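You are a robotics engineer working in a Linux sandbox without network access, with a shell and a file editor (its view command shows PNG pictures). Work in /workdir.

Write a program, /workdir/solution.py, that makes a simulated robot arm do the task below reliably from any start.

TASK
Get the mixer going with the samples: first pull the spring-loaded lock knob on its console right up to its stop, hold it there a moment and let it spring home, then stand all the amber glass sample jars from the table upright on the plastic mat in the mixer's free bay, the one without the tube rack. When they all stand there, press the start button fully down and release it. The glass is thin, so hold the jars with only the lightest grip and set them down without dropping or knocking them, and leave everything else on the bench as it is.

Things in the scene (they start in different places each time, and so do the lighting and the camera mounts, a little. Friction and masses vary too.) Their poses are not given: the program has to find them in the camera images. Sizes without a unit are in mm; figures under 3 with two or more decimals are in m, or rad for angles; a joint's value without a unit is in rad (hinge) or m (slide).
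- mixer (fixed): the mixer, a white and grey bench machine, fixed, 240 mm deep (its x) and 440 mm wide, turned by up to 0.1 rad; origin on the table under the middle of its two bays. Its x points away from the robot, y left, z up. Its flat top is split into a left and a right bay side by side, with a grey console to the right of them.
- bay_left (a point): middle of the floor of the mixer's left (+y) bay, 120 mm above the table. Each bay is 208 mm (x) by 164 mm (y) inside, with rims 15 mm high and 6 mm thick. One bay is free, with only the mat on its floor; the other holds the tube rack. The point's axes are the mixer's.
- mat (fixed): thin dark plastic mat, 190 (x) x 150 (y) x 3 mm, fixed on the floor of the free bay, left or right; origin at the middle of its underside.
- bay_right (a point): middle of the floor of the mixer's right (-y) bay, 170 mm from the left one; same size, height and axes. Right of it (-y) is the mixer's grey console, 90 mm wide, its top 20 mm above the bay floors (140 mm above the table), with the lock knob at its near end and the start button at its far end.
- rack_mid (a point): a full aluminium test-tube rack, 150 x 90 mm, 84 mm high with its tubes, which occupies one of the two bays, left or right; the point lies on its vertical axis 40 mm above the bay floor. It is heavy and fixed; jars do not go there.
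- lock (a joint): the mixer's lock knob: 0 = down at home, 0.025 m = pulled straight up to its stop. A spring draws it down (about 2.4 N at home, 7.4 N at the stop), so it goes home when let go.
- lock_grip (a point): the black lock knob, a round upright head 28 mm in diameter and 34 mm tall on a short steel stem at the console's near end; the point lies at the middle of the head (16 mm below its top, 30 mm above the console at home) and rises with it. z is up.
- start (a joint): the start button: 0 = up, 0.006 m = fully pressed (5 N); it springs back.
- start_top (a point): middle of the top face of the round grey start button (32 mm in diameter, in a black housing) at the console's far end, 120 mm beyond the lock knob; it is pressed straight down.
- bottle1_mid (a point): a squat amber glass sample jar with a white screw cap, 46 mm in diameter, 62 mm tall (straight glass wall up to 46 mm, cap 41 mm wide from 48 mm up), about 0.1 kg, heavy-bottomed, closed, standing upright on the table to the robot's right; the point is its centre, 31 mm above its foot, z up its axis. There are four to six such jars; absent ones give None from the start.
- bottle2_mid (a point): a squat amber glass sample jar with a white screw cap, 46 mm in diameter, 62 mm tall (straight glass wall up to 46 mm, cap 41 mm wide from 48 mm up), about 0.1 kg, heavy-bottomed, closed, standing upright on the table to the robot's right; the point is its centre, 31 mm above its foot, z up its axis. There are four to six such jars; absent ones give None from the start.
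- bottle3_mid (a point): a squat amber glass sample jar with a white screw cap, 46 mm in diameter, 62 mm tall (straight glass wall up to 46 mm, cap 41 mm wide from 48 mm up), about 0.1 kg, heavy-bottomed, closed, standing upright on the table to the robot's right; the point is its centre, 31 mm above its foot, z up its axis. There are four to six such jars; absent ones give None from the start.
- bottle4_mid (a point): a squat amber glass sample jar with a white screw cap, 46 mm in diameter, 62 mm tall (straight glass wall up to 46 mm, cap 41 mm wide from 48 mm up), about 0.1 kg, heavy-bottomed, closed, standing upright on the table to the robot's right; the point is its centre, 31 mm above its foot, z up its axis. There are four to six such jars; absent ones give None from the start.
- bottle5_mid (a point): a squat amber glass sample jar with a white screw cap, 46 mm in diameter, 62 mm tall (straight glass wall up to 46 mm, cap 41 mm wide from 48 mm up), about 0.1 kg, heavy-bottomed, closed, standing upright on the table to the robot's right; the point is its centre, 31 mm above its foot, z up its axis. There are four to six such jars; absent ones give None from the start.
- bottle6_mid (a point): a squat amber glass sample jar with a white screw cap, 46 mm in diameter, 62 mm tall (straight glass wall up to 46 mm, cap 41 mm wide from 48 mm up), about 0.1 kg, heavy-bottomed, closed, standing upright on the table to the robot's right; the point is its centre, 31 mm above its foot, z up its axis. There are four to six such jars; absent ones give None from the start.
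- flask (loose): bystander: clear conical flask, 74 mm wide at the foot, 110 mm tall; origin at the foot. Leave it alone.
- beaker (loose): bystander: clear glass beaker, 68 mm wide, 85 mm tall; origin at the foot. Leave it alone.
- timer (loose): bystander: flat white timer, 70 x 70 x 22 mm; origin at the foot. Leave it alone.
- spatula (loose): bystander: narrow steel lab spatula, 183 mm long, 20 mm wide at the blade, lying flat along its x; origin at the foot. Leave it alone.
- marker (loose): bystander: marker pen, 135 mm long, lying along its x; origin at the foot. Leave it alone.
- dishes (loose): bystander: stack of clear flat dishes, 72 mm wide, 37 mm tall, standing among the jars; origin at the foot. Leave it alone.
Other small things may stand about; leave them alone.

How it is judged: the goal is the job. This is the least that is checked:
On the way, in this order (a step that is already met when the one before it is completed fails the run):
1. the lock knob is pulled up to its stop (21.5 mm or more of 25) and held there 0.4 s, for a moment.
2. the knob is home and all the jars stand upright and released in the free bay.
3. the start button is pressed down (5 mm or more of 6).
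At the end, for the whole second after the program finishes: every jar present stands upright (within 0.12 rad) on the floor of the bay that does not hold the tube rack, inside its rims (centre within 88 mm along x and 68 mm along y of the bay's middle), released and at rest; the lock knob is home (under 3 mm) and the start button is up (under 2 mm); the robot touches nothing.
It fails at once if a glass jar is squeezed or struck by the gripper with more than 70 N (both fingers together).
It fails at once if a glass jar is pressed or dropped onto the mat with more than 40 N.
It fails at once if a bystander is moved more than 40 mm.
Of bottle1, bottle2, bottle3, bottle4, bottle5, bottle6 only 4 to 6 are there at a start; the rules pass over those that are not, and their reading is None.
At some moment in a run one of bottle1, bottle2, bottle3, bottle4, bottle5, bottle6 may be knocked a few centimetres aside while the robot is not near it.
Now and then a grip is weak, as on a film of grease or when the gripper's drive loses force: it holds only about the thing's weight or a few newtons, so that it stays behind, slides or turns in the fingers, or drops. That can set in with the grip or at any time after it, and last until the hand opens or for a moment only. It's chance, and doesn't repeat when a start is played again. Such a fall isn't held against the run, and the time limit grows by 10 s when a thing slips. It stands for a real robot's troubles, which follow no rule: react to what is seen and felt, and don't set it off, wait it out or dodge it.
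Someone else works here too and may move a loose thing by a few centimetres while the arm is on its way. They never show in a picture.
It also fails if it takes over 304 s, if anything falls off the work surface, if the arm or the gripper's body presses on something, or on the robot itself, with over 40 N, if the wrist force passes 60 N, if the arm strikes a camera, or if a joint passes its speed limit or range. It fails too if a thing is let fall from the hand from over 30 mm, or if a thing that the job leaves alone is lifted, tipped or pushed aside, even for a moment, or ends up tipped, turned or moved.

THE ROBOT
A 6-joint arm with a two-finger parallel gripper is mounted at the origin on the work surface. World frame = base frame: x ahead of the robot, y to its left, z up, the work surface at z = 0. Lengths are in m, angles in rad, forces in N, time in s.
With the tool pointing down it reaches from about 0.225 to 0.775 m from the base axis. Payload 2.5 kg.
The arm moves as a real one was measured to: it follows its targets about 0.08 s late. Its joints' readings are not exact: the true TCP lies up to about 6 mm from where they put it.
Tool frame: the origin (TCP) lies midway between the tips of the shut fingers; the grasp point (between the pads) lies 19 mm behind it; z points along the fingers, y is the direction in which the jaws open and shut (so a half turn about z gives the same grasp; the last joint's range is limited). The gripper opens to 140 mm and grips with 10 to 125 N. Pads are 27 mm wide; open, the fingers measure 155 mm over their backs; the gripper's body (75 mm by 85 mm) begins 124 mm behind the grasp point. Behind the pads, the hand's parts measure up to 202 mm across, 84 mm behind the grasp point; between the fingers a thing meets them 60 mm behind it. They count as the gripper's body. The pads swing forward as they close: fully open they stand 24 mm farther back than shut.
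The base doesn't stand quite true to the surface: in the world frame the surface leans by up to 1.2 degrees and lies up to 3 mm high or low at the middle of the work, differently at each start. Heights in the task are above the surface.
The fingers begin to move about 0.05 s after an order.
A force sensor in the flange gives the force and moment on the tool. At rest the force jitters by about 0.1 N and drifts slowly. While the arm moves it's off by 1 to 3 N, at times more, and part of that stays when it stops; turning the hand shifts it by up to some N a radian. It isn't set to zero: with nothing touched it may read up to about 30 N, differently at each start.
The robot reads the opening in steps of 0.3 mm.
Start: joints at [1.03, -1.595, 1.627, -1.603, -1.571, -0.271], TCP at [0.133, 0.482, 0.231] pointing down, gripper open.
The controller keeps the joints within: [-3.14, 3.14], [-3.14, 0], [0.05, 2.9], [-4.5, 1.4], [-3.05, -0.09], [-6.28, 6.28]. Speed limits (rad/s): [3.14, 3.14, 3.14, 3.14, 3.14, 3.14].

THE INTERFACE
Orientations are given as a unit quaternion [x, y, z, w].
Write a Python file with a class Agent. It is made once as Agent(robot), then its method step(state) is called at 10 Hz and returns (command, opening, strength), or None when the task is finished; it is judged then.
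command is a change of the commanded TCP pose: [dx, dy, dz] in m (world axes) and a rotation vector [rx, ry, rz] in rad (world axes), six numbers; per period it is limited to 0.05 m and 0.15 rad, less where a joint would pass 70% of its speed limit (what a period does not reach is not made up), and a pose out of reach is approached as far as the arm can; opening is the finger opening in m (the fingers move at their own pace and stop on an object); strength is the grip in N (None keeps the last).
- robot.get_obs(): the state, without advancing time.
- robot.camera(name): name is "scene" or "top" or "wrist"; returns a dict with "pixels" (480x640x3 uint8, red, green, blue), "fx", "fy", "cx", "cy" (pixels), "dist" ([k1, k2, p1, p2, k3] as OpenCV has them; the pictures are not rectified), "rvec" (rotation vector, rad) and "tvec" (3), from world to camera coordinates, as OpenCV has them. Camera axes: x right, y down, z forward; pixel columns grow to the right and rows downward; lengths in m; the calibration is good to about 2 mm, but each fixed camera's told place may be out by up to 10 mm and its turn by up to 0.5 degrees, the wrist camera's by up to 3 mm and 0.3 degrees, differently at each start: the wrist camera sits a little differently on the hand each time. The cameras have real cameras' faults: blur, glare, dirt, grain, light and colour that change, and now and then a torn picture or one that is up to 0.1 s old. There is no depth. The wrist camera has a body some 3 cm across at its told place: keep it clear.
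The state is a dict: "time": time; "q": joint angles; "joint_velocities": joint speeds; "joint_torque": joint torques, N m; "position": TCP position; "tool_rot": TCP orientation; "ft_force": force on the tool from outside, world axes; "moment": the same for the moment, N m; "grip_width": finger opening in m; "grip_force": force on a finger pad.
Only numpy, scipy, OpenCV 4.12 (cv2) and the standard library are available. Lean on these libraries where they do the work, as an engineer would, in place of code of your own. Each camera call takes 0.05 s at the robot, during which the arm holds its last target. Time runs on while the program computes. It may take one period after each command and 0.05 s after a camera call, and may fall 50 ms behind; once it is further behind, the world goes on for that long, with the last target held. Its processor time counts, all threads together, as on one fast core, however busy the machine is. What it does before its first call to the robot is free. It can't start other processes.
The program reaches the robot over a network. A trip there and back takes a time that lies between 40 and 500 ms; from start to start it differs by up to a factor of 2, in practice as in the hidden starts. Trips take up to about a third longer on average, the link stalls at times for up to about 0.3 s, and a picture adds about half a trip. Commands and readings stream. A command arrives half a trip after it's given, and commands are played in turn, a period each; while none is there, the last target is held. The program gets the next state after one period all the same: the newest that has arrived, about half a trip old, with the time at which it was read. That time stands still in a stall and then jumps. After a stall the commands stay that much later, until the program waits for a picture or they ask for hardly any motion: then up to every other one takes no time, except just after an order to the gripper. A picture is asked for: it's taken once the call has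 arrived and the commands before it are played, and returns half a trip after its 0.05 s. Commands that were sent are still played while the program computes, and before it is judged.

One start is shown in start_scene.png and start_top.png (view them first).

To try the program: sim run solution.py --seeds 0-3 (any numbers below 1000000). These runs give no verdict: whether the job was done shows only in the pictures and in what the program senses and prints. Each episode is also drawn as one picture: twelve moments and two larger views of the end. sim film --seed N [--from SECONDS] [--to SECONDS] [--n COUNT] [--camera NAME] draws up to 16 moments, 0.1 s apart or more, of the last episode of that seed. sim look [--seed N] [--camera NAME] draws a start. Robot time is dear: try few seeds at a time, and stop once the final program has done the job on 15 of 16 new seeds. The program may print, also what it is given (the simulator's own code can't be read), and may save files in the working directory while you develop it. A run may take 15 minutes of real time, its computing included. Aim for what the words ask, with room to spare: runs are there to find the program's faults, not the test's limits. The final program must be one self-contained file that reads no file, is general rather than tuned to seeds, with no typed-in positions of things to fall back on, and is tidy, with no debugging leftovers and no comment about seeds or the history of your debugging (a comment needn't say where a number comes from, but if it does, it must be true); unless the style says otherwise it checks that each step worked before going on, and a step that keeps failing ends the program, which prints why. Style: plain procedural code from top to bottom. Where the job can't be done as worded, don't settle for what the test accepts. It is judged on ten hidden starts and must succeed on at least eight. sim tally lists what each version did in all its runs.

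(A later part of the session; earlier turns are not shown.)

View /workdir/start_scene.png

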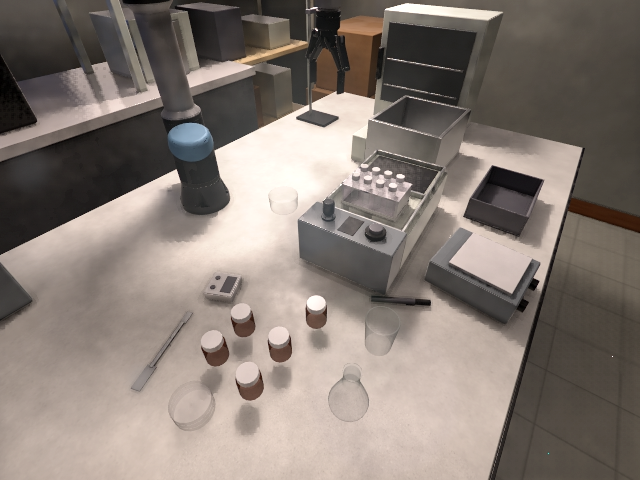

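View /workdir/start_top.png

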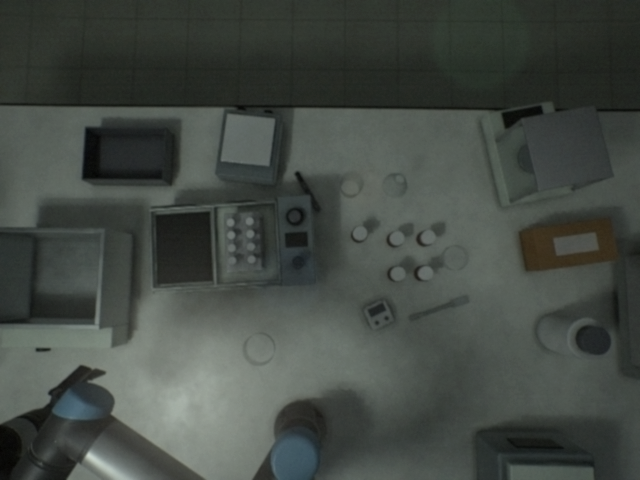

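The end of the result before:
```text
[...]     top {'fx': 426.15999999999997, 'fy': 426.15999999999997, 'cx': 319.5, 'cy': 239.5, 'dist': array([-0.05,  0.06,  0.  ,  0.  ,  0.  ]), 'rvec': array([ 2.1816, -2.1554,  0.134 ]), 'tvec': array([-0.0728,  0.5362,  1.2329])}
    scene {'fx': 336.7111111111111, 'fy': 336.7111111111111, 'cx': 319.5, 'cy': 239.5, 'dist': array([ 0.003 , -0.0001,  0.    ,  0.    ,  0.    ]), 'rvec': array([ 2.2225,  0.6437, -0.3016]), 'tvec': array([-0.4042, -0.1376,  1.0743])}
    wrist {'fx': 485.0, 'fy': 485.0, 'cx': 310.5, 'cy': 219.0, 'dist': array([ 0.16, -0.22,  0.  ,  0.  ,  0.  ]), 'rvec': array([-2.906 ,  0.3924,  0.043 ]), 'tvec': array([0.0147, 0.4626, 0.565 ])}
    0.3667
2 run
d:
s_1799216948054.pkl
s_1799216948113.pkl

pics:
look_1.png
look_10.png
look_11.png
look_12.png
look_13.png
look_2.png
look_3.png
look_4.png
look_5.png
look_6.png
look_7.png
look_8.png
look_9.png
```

```bash
cd /workdir; cat > an0.py <<'E'
import pickle,glob,numpy as np,cv2
from scipy.spatial.transform import Rotation as Ro
np.set_printoptions(precision=4,suppress=True)
for f in sorted(glob.glob('d/s_*')):
    o=pickle.load(open(f,'rb'))
    for c in('top','scene','wrist'):
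        R=Ro.from_rotvec(o[c]['rvec']).as_matrix();C=-R.T@o[c]['tvec'];print(c,C,R[2])
    T=Ro.from_quat(o['st']['tool_rot']).as_matrix();print(T)
    print('cam in tool',T.T@(C-o['st']['position']),'\n',T.T@R.T)
    ims=[]
    for c,z in(('top',.14),('top',.062),('scene',.062)):
        k=o[c];K=np.array([[k['fx'],0,k['cx']],[0,k['fy'],k['cy']],[0,0,1]])
        X,Y=np.meshgrid(np.arange(.85,.2,-.001),np.arange(.5,-.6,-.001),indexing='ij')
        P=np.stack([X,Y,X*0+z],-1).reshape(-1,3)
        uv=cv2.projectPoints(P,k['rvec'],k['tvec'],K,k['dist'])[0].reshape(X.shape+(2,)).astype('f4')
        ims.append(cv2.remap(k['pixels'][...,::-1],uv,None,cv2.INTER_CUBIC))
    cv2.imwrite('a.png',np.vstack(ims))
E
python3 an0.py
```

View /workdir/a.png

```text
top [ 0.3951 -0.0534  1.286 ] [ 0.1124 -0.0102 -0.9936]
scene [ 0.8269 -0.5351  0.6053] [-0.4076  0.6284 -0.6626]
wrist [0.1376 0.554  0.4557] [-0.0565 -0.2016 -0.9778]
[[ 0.2665  0.9638  0.    ]
 [ 0.9638 -0.2665 -0.    ]
 [-0.      0.     -1.    ]]
cam in tool [ 0.0706 -0.015  -0.2245] 
 [[ 0.0012 -0.9778 -0.2093]
 [ 1.      0.0014 -0.0007]
 [ 0.001  -0.2093  0.9778]]
top [ 0.406  -0.0487  1.2774] [ 0.0951  0.001  -0.9955]
scene [ 0.8263 -0.5593  0.5852] [-0.4077  0.6701 -0.6203]
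wrist [0.1376 0.5539 0.4557] [-0.0565 -0.2016 -0.9778]
[[ 0.2665  0.9638  0.    ]
 [ 0.9638 -0.2665  0.    ]
 [ 0.      0.     -1.    ]]
cam in tool [ 0.0706 -0.015  -0.2245] 
 [[ 0.0013 -0.9778 -0.2094]
 [ 1.      0.0014 -0.0007]
 [ 0.001  -0.2094  0.9778]]
```

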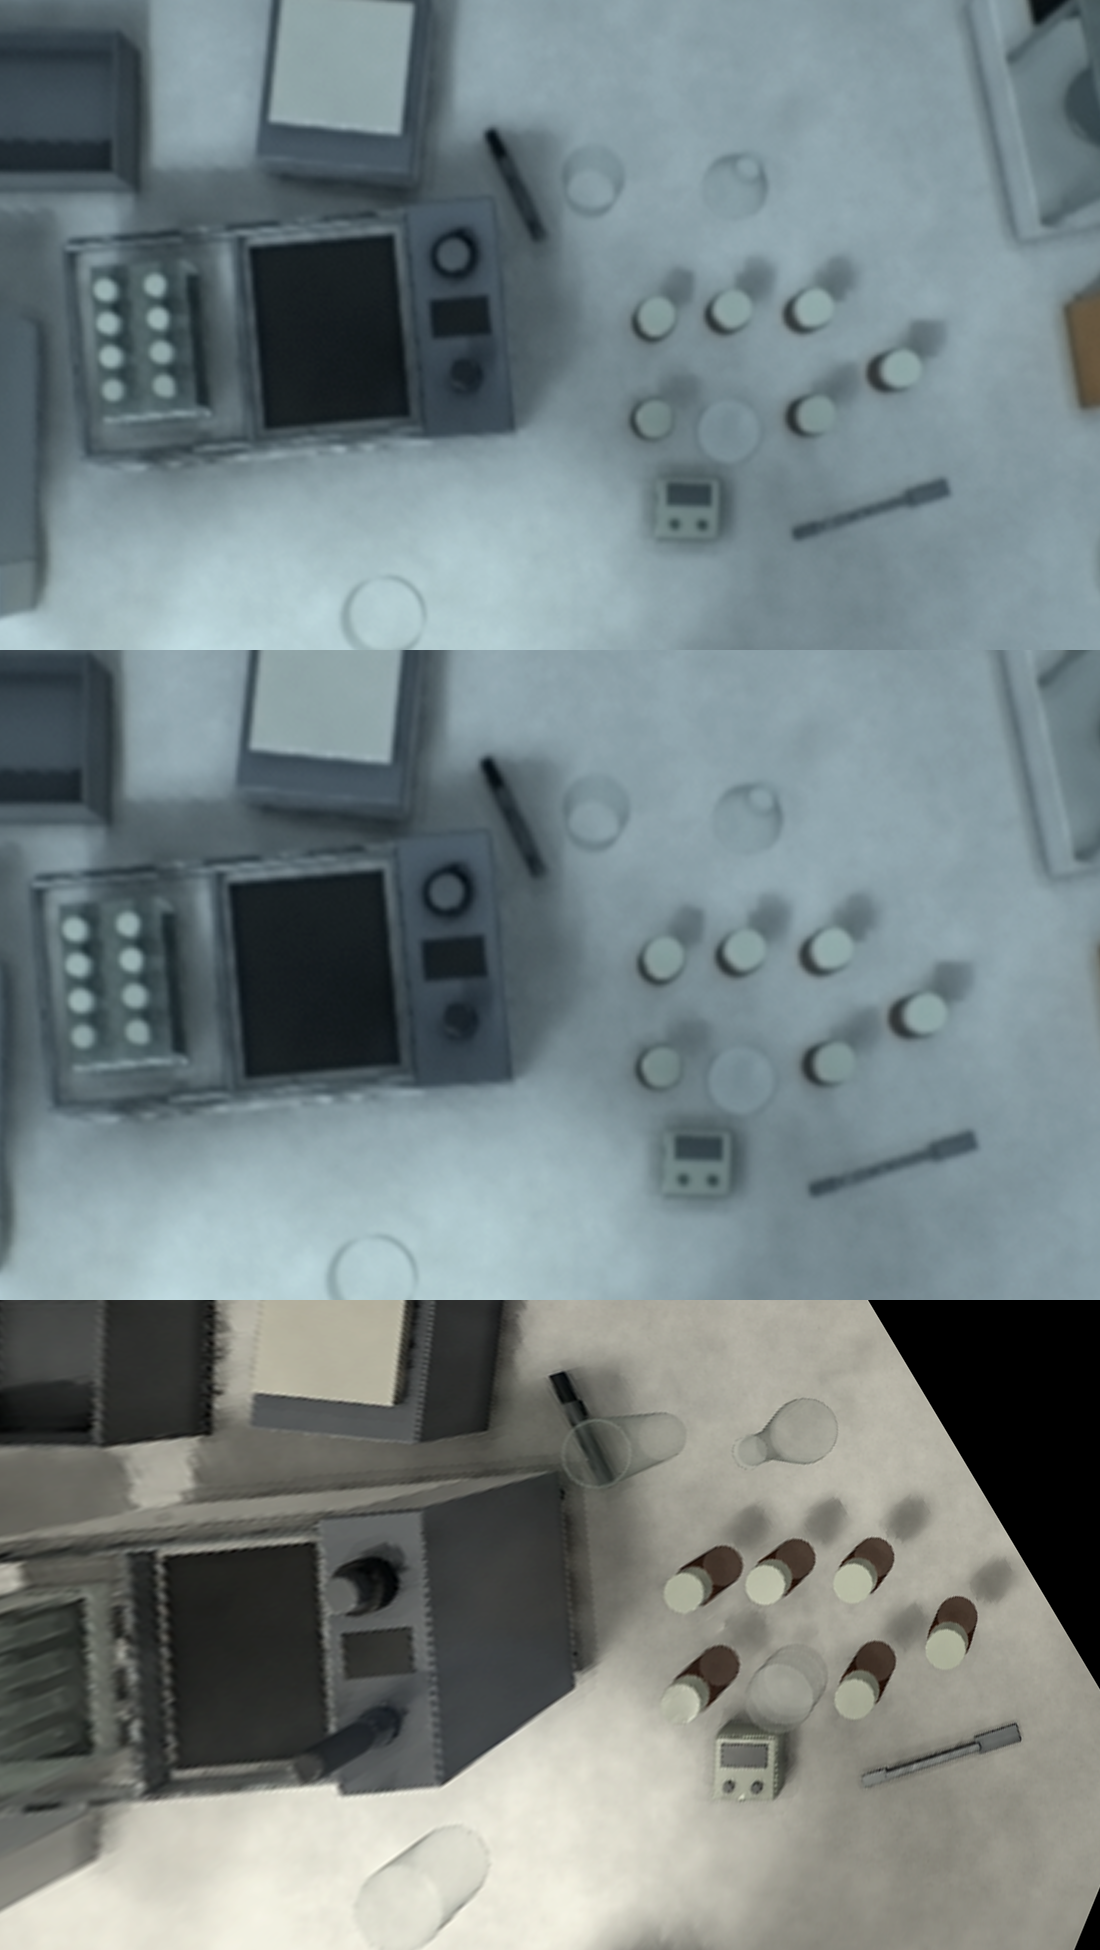

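```bash
cd /workdir; cat > p1.py <<'E'
import numpy as np,pickle,time
from scipy.spatial.transform import Rotation as Ro
def rot(psi): return Ro.from_euler('z',psi)*Ro.from_euler('x',np.pi)
class Agent:
    def __init__(s,robot): s.r=robot; s.g=None; s.log=[]; s.pics=[]; s.op=.14
    def step(s,st):
        s.st=st
        if s.g is None: s.p=st['position'].copy(); s.R=Ro.from_quat(st['tool_rot']); s.g=s.main()
        c=next(s.g,None)
        s.log.append((st,s.p.copy(),s.op))
        if c is None:
            pickle.dump((s.pics,s.log),open('d/f_%d.pkl'%(time.time()*1000),'wb')); return None
        return c,s.op,10
    def move(s,p,psi,v=.3):
        p=np.array(p);d=p-s.p;w=(rot(psi)*s.R.inv()).as_rotvec()
        n=int(max(np.linalg.norm(d)/v*1.6,np.linalg.norm(w)/1.2*1.6,.6)*10)+1
        u=np.diff((1-np.cos(np.linspace(0,np.pi,n+1)))/2)
        for k in u:
            s.p=s.p+d*k; yield np.r_[d*k,w*k]
        s.R=rot(psi)
        for i in range(4): yield np.zeros(6)
    def pic(s,*names):
        for n in names:
            c=s.r.camera(n);c['name']=n;c['st']=s.r.get_obs();s.pics.append(c)
    def main(s):
        s.pic('top','scene')
        yield from s.move([.25,.36,.33],.6)
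        yield from s.move([.48,.2,.38],0); s.pic('wrist')
        s.op=.06
        yield from s.move([.44,.05,.27],0); s.pic('wrist','scene')
        yield from s.move([.475,.04,.22],0); s.pic('wrist')
        yield from s.move([.58,.04,.22],0); s.pic('wrist')
        yield from s.move([.48,-.25,.3],-np.pi/2); s.pic('wrist')
        s.op=.075
        yield from s.move([.53,-.24,.13],-np.pi/2); s.pic('wrist')
        yield from s.move([.43,-.24,.10],-np.pi/2); s.pic('wrist','scene')
E
sim run p1.py --seeds 1-6; ls d
cat > an1.py <<'E'
import pickle,glob,numpy as np,cv2
fs=sorted(glob.glob('d/f_*'))
for i,f in enumerate(fs):
    P,L=pickle.load(open(f,'rb'))
    ims=[p['pixels'][...,::-1] for p in P[2:]]
    cv2.imwrite('f%d.png'%i,np.vstack([np.hstack(ims[j:j+3]) for j in (0,3,6)]))
E
python3 an1.py
```

View /workdir/f0.png

```text
seed 1: ran (14.82 s)
  peaks (forces smoothed over 0.04 s; joint_speed as a share of its limit): {'wrist_N': 1.38, 'joint_speed': 0.24}
seed 2: ran (14.99 s)
  peaks (forces smoothed over 0.04 s; joint_speed as a share of its limit): {'wrist_N': 2.46, 'joint_speed': 0.24}; upsets: ['bottle1 was moved 19 mm at 11.6 s']
seed 3: ran (14.81 s)
  peaks (forces smoothed over 0.04 s; joint_speed as a share of its limit): {'wrist_N': 1.5, 'joint_speed': 0.24}; upsets: ['bottle1 was moved 25 mm at 11.2 s']
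seed 4: ran (14.82 s)
  peaks (forces smoothed over 0.04 s; joint_speed as a share of its limit): {'wrist_N': 2.22, 'joint_speed': 0.24}
seed 5: ran (14.9 s)
  peaks (forces smoothed over 0.04 s; joint_speed as a share of its limit): {'wrist_N': 1.38, 'joint_speed': 0.24}
seed 6: ran (14.91 s)
  peaks (forces smoothed over 0.04 s; joint_speed as a share of its limit): {'wrist_N': 2.94, 'joint_speed': 0.24}
seed 1 drawn, picture: /workdir/pics/film_8_1.png
seed 2 drawn, picture: /workdir/pics/film_8_2.png
seed 3 drawn, picture: /workdir/pics/film_8_3.png
seed 4 drawn, picture: /workdir/pics/film_8_4.png
seed 5 drawn, picture: /workdir/pics/film_8_5.png
seed 6 drawn, picture: /workdir/pics/film_8_6.png
6 run
f_1799217077820.pkl
f_1799217079125.pkl
f_1799217080562.pkl
f_1799217081446.pkl
f_1799217097128.pkl
f_1799217100766.pkl
s_1799216948054.pkl
s_1799216948113.pkl
```

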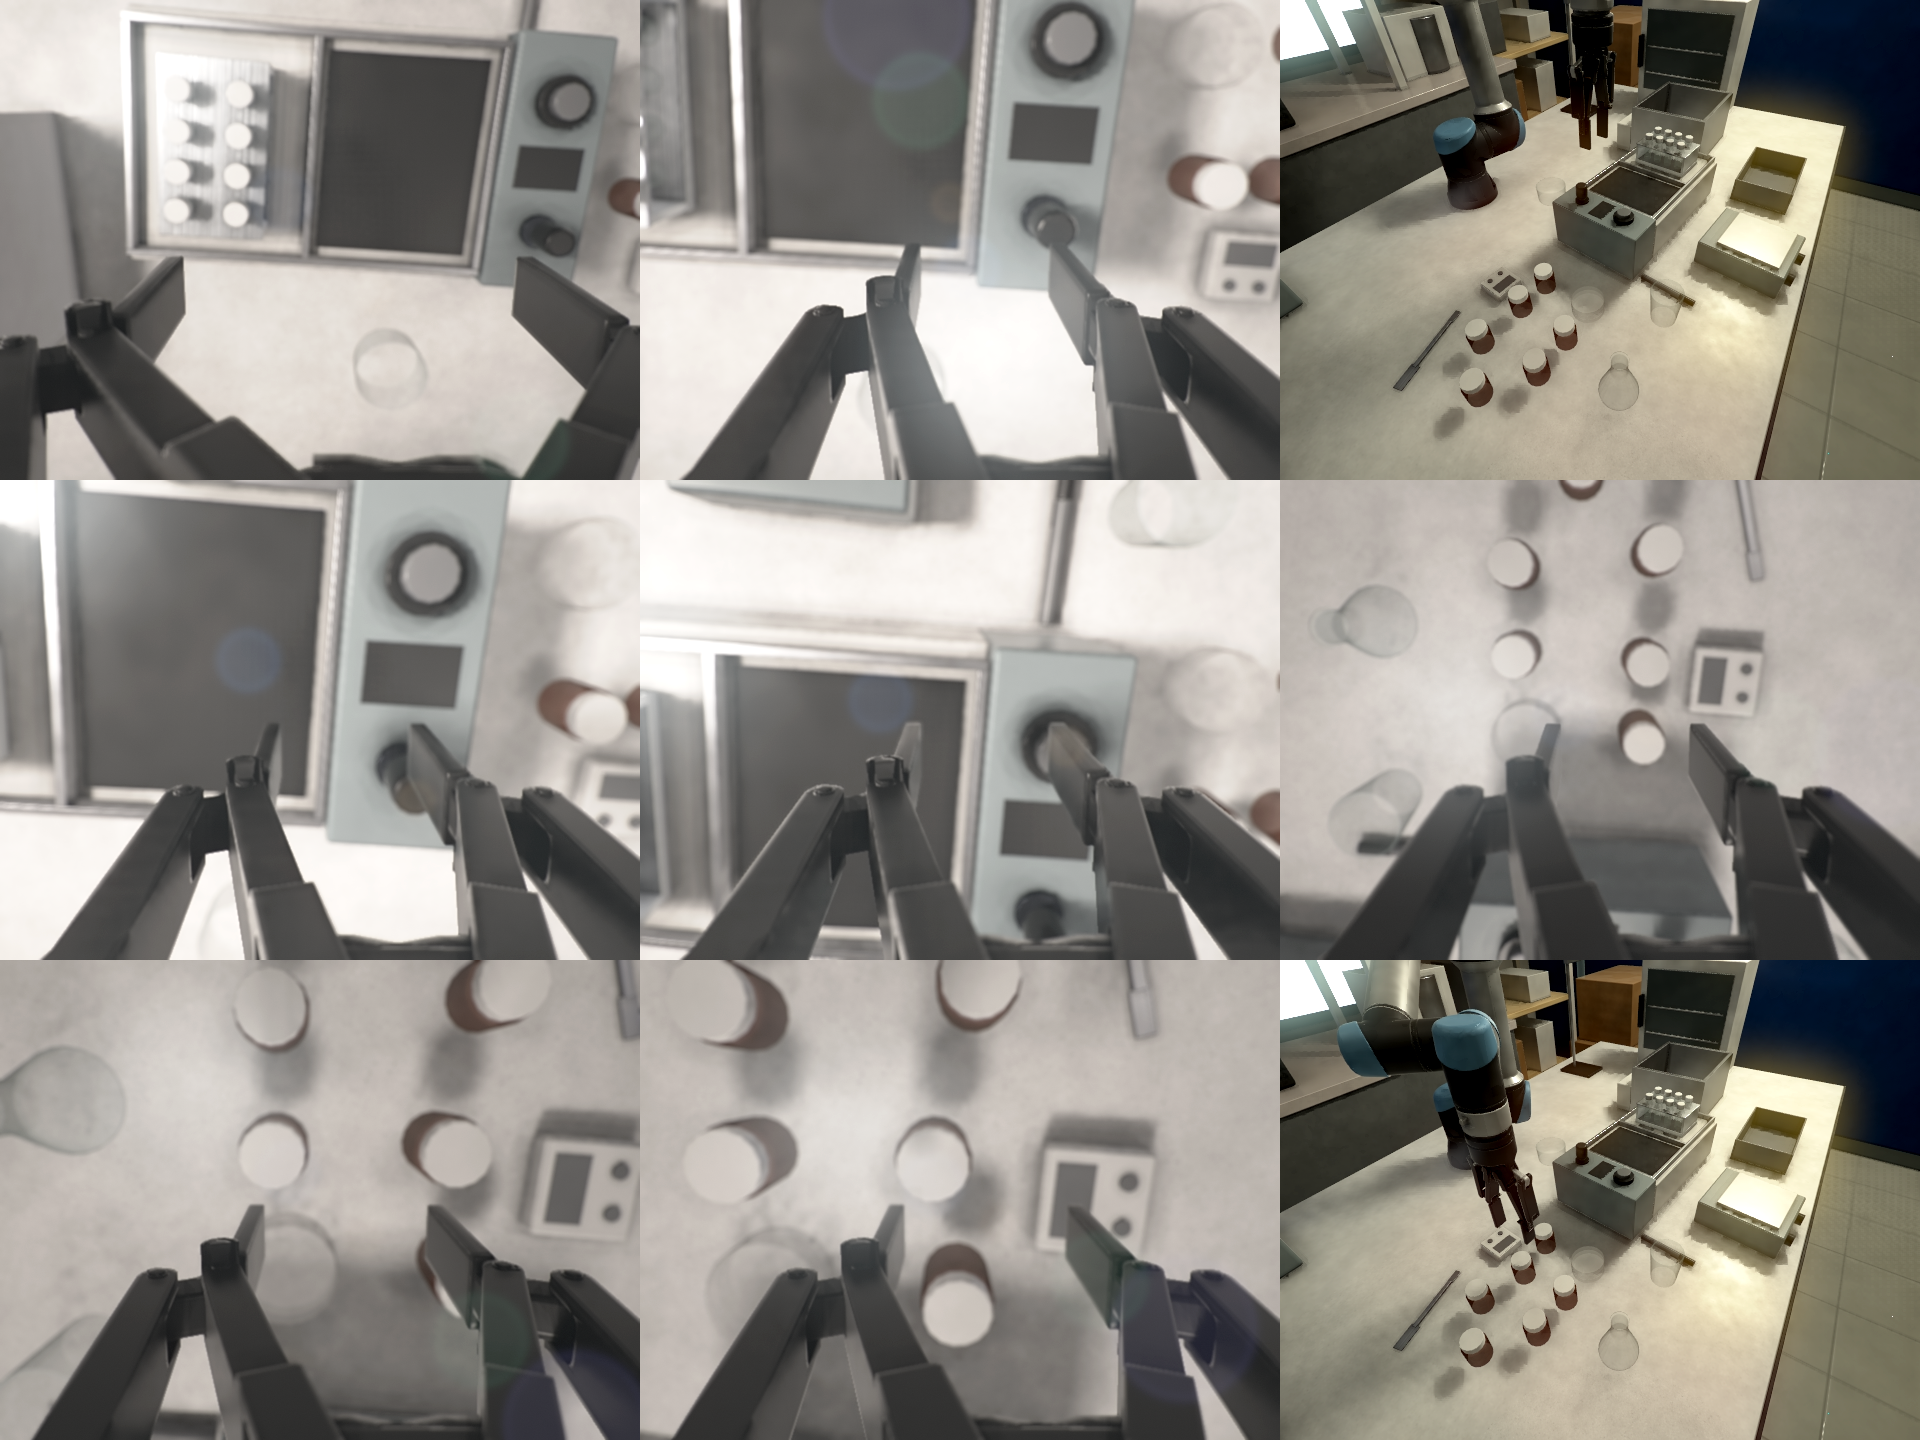

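```bash
cd /workdir; cat > an1.py <<'E'
import pickle,glob,numpy as np,cv2
fs=sorted(glob.glob('d/f_*'))
rows=[]
for i,f in enumerate(fs):
    P,L=pickle.load(open(f,'rb'))
    rows.append(np.hstack([P[j]['pixels'][...,::-1] for j in (2,3,7,9)]))
cv2.imwrite('a.png',np.vstack(rows[1:4]));cv2.imwrite('b.png',np.vstack(rows[4:]))
np.set_printoptions(precision=4,suppress=True,linewidth=200)
P,L=pickle.load(open(fs[0],'rb'))
for st,p,op in L[:75]: print(round(st['time'],3),p,(st['position']-p)*1e3,st['ft_force'].round(2),op,round(st['grip_width'],4))
E
python3 an1.py
```

View /workdir/a.png

View /workdir/b.png

View /workdir/pics/film_8_2.png

```text
0.0 [0.1356 0.4795 0.2332] [-2.3646  2.4693 -2.0013] [ -0.67  -6.02 -24.32] 0.14 0.1401
0.342 [0.1425 0.4722 0.239 ] [-9.1675  9.5329 -7.7782] [ -1.39  -5.85 -24.93] 0.14 0.1401
0.442 [0.1534 0.4609 0.2482] [-18.3374  19.1007 -15.5279] [ -1.35  -5.57 -25.56] 0.14 0.1401
0.542 [0.1674 0.4463 0.2601] [-27.0712  28.1705 -22.9911] [ -1.11  -5.69 -24.75] 0.14 0.1401
0.642 [0.1833 0.4296 0.2736] [-33.4591  34.9292 -28.4088] [ -2.9   -4.43 -25.03] 0.14 0.1401
0.742 [0.1999 0.4123 0.2876] [-37.085   38.8666 -31.5309] [ -1.64  -6.16 -25.44] 0.14 0.1401
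0.842 [0.2159 0.3956 0.3011] [-37.7127  39.6633 -32.0641] [ -0.7   -6.01 -24.6 ] 0.14 0.1401
0.942 [0.2299 0.381  0.3129] [-35.2623  37.2243 -30.0044] [ -2.08  -6.55 -23.48] 0.14 0.1401
1.042 [0.2407 0.3697 0.3222] [-30.0157  31.7524 -25.5669] [ -1.44  -7.43 -23.48] 0.14 0.1401
1.142 [0.2476 0.3625 0.328 ] [-22.3388  23.7095 -19.0129] [ -1.4   -8.04 -22.88] 0.14 0.1401
1.233 [0.25 0.36 0.33] [-13.7226  14.6514 -11.6937] [ -1.93  -7.96 -23.66] 0.14 0.1401
1.342 [0.25 0.36 0.33] [-4.6525  5.1018 -3.9991] [ -0.2  -8.4 -25.2] 0.14 0.1401
1.433 [0.25 0.36 0.33] [-0.9562  1.179  -0.8434] [ -0.34  -8.01 -25.2 ] 0.14 0.1401
1.542 [0.25 0.36 0.33] [0.0689 0.0463 0.0303] [ -1.41  -7.27 -24.64] 0.14 0.1401
1.642 [0.25 0.36 0.33] [ 0.0416 -0.0198  0.0324] [ -1.3   -7.32 -24.65] 0.14 0.1401
1.742 [0.2522 0.3585 0.3305] [-2.1816  1.5289 -0.4808] [ -1.68  -7.25 -24.5 ] 0.14 0.1401
1.842 [0.2588 0.3539 0.3319] [-8.7034  6.0618 -1.8943] [ -1.84  -6.77 -24.96] 0.14 0.1401
1.942 [0.2694 0.3465 0.3342] [-17.8218  12.3658  -3.847 ] [ -3.    -5.91 -24.65] 0.14 0.1401
2.042 [0.2837 0.3366 0.3373] [-27.0245  18.8184  -5.8323] [ -2.41  -7.06 -24.69] 0.14 0.1401
2.142 [0.3011 0.3244 0.3411] [-35.2038  24.5269  -7.6285] [ -2.6   -6.43 -24.44] 0.14 0.1401
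2.242 [0.321  0.3106 0.3454] [-41.9896  29.3375  -9.0811] [ -3.49  -5.64 -24.27] 0.14 0.1401
2.342 [0.3426 0.2956 0.3501] [-47.1833  33.0167 -10.2252] [ -2.21  -6.55 -24.77] 0.14 0.1401
2.442 [0.365 0.28  0.355] [-50.5681  35.4234 -10.9475] [ -3.55  -6.95 -25.05] 0.14 0.1401
2.542 [0.3874 0.2644 0.3599] [-52.0194  36.4873 -11.2653] [ -2.13  -7.07 -23.92] 0.14 0.1401
2.642 [0.409  0.2494 0.3646] [-51.4567  36.1161 -11.1262] [ -2.38  -7.49 -25.31] 0.14 0.1401
2.742 [0.4289 0.2356 0.3689] [-48.9383  34.3605 -10.5844] [ -1.26  -5.82 -25.87] 0.14 0.1401
2.842 [0.4463 0.2234 0.3727] [-44.5167  31.2527  -9.6502] [ -1.8   -7.43 -26.16] 0.14 0.1401
2.942 [0.4606 0.2135 0.3758] [-38.3729  26.9541  -8.3179] [ -2.1  -7.  -24.6] 0.14 0.1401
3.042 [0.4712 0.2061 0.3781] [-30.7705  21.5969  -6.6847] [ -1.22  -8.29 -23.5 ] 0.14 0.1401
3.142 [0.4778 0.2015 0.3795] [-21.9942  15.4385  -4.8216] [ -1.25  -8.17 -24.2 ] 0.14 0.1401
3.242 [0.48 0.2  0.38] [-12.3534   8.6717  -2.7769] [ -1.06  -8.57 -24.64] 0.14 0.1401
3.342 [0.48 0.2  0.38] [-4.46    3.1106 -1.0875] [ -0.16  -7.87 -23.42] 0.14 0.1401
3.442 [0.48 0.2  0.38] [-0.7682  0.5421 -0.251 ] [ -2.18  -7.34 -24.08] 0.14 0.1401
3.542 [0.48 0.2  0.38] [ 0.0537 -0.0424 -0.0808] [ -2.13  -7.68 -24.06] 0.14 0.1401
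3.642 [0.48 0.2  0.38] [ 0.0442 -0.0267 -0.0271] [ -2.17  -7.51 -23.76] 0.14 0.1401
3.742 [0.4792 0.197  0.3778] [0.8239 3.0499 2.2337] [ -2.09  -7.67 -24.01] 0.06 0.1401
3.975 [0.4768 0.1881 0.3713] [ 3.1991 11.8443  8.7079] [ -2.07  -6.85 -23.49] 0.06 0.1401
4.075 [0.4731 0.1741 0.361 ] [ 6.4029 23.7379 17.3942] [ -0.45  -6.03 -23.76] 0.06 0.1198
4.175 [0.4683 0.1562 0.3478] [ 9.411  34.7614 25.4849] [ -3.67  -5.52 -23.44] 0.06 0.0948
4.275 [0.4628 0.1357 0.3328] [11.6597 42.9997 31.586 ] [ -1.18  -5.63 -22.81] 0.06 0.0698
4.375 [0.4572 0.1143 0.3172] [12.9662 47.7241 35.0965] [ -3.03  -6.4  -23.71] 0.06 0.06
4.475 [0.4517 0.0938 0.3022] [13.2321 48.5978 35.8176] [ -3.02  -5.34 -22.95] 0.06 0.06
4.575 [0.4469 0.0759 0.289 ] [12.407  45.5334 33.594 ] [ -2.17  -5.92 -23.87] 0.06 0.06
4.675 [0.4432 0.0619 0.2787] [10.5665 38.8073 28.6077] [ -1.95  -7.55 -22.95] 0.06 0.06
4.775 [0.4408 0.053  0.2722] [ 7.8711 28.9065 21.3355] [ -0.33  -7.68 -25.13] 0.06 0.06
4.875 [0.44 0.05 0.27] [ 4.5061 16.7248 12.3206] [ -1.24  -8.37 -24.39] 0.06 0.06
4.975 [0.44 0.05 0.27] [1.6266 6.1635 4.5412] [ -2.88  -8.21 -26.1 ] 0.06 0.06
5.075 [0.44 0.05 0.27] [0.2485 1.1272 0.8416] [ -1.94  -7.51 -24.86] 0.06 0.06
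5.175 [0.44 0.05 0.27] [-0.0046  0.0144  0.0577] [ -1.96  -7.01 -24.24] 0.06 0.06
5.275 [0.44 0.05 0.27] [ 0.0138 -0.0357  0.0065] [ -2.06  -7.23 -23.87] 0.06 0.06
5.375 [0.4417 0.0495 0.2675] [-1.7217  0.4993  2.478 ] [ -2.06  -6.8  -23.91] 0.06 0.06
5.742 [0.4466 0.0481 0.2606] [-6.543   1.8663  9.375 ] [ -2.3   -6.9  -23.39] 0.06 0.06
5.842 [0.4536 0.0461 0.2506] [-12.2852   3.5219  17.7604] [ -3.05  -6.92 -22.81] 0.06 0.06
5.942 [0.4614 0.0439 0.2394] [-16.2324   4.6644  23.4732] [ -2.93  -7.07 -23.54] 0.06 0.06
6.033 [0.4684 0.0419 0.2294] [-17.5613   5.0483  25.4328] [ -3.32  -6.36 -22.98] 0.06 0.06
6.142 [0.4733 0.0405 0.2225] [-14.4079   4.1393  20.7925] [ -2.26  -7.09 -24.51] 0.06 0.06
6.242 [0.475 0.04  0.22 ] [-8.9851  2.5861 12.8595] [ -1.93  -7.83 -25.04] 0.06 0.06
6.342 [0.475 0.04  0.22 ] [-3.4588  0.9889  4.9288] [ -1.95  -6.24 -25.1 ] 0.06 0.06
6.442 [0.475 0.04  0.22 ] [-0.7858  0.1874  0.8537] [ -2.09  -6.93 -24.17] 0.06 0.06
6.542 [0.475 0.04  0.22 ] [-0.079  -0.0069 -0.0466] [ -2.66  -7.44 -24.33] 0.06 0.06
6.642 [0.475 0.04  0.22 ] [-0.0066  0.0078 -0.0336] [ -3.13  -7.17 -24.27] 0.06 0.06
6.742 [0.4802 0.04   0.22  ] [-5.185  -0.0147 -0.0006] [ -3.02  -7.22 -24.31] 0.06 0.06
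6.975 [0.4948 0.04   0.22  ] [-19.6698   0.0245   0.0232] [ -3.89  -7.45 -24.41] 0.06 0.06
7.075 [0.5158 0.04   0.22  ] [-37.0899   0.0154   0.0935] [ -4.07  -7.28 -25.19] 0.06 0.06
7.175 [0.5392 0.04   0.22  ] [-49.0329   0.0227   0.294 ] [ -3.57  -6.64 -24.34] 0.06 0.06
7.267 [0.5602 0.04   0.22  ] [-53.0588  -0.0204   0.3977] [ -3.14  -8.16 -22.62] 0.06 0.06
7.375 [0.5748 0.04   0.22  ] [-43.4717  -0.0756   0.3624] [ -2.72  -6.73 -23.47] 0.06 0.06
7.475 [0.58 0.04 0.22] [-26.9768  -0.068    0.1817] [ -1.07  -8.04 -23.76] 0.06 0.06
7.575 [0.58 0.04 0.22] [-10.354   -0.0691  -0.0403] [  0.64  -7.31 -23.64] 0.06 0.06
7.667 [0.58 0.04 0.22] [-2.4173 -0.0452 -0.2485] [ -0.75  -6.89 -24.66] 0.06 0.06
7.775 [0.58 0.04 0.22] [-0.0372 -0.0138 -0.1774] [ -2.2   -6.71 -24.82] 0.06 0.06
7.867 [0.58 0.04 0.22] [ 0.0355 -0.0344 -0.071 ] [ -2.67  -6.87 -24.7 ] 0.06 0.06
7.975 [0.5794 0.0384 0.2204] [ 0.5655  1.6039 -0.4388] [ -2.44  -7.19 -24.52] 0.06 0.06
8.208 [0.5778 0.0336 0.2218] [ 2.2345  6.366  -1.7705] [ -2.37  -6.82 -24.84] 0.06 0.06
8.308 [0.575  0.0256 0.224 ] [ 4.5358 13.2229 -3.6828] [ -2.18  -5.92 -25.46] 0.06 0.06
```

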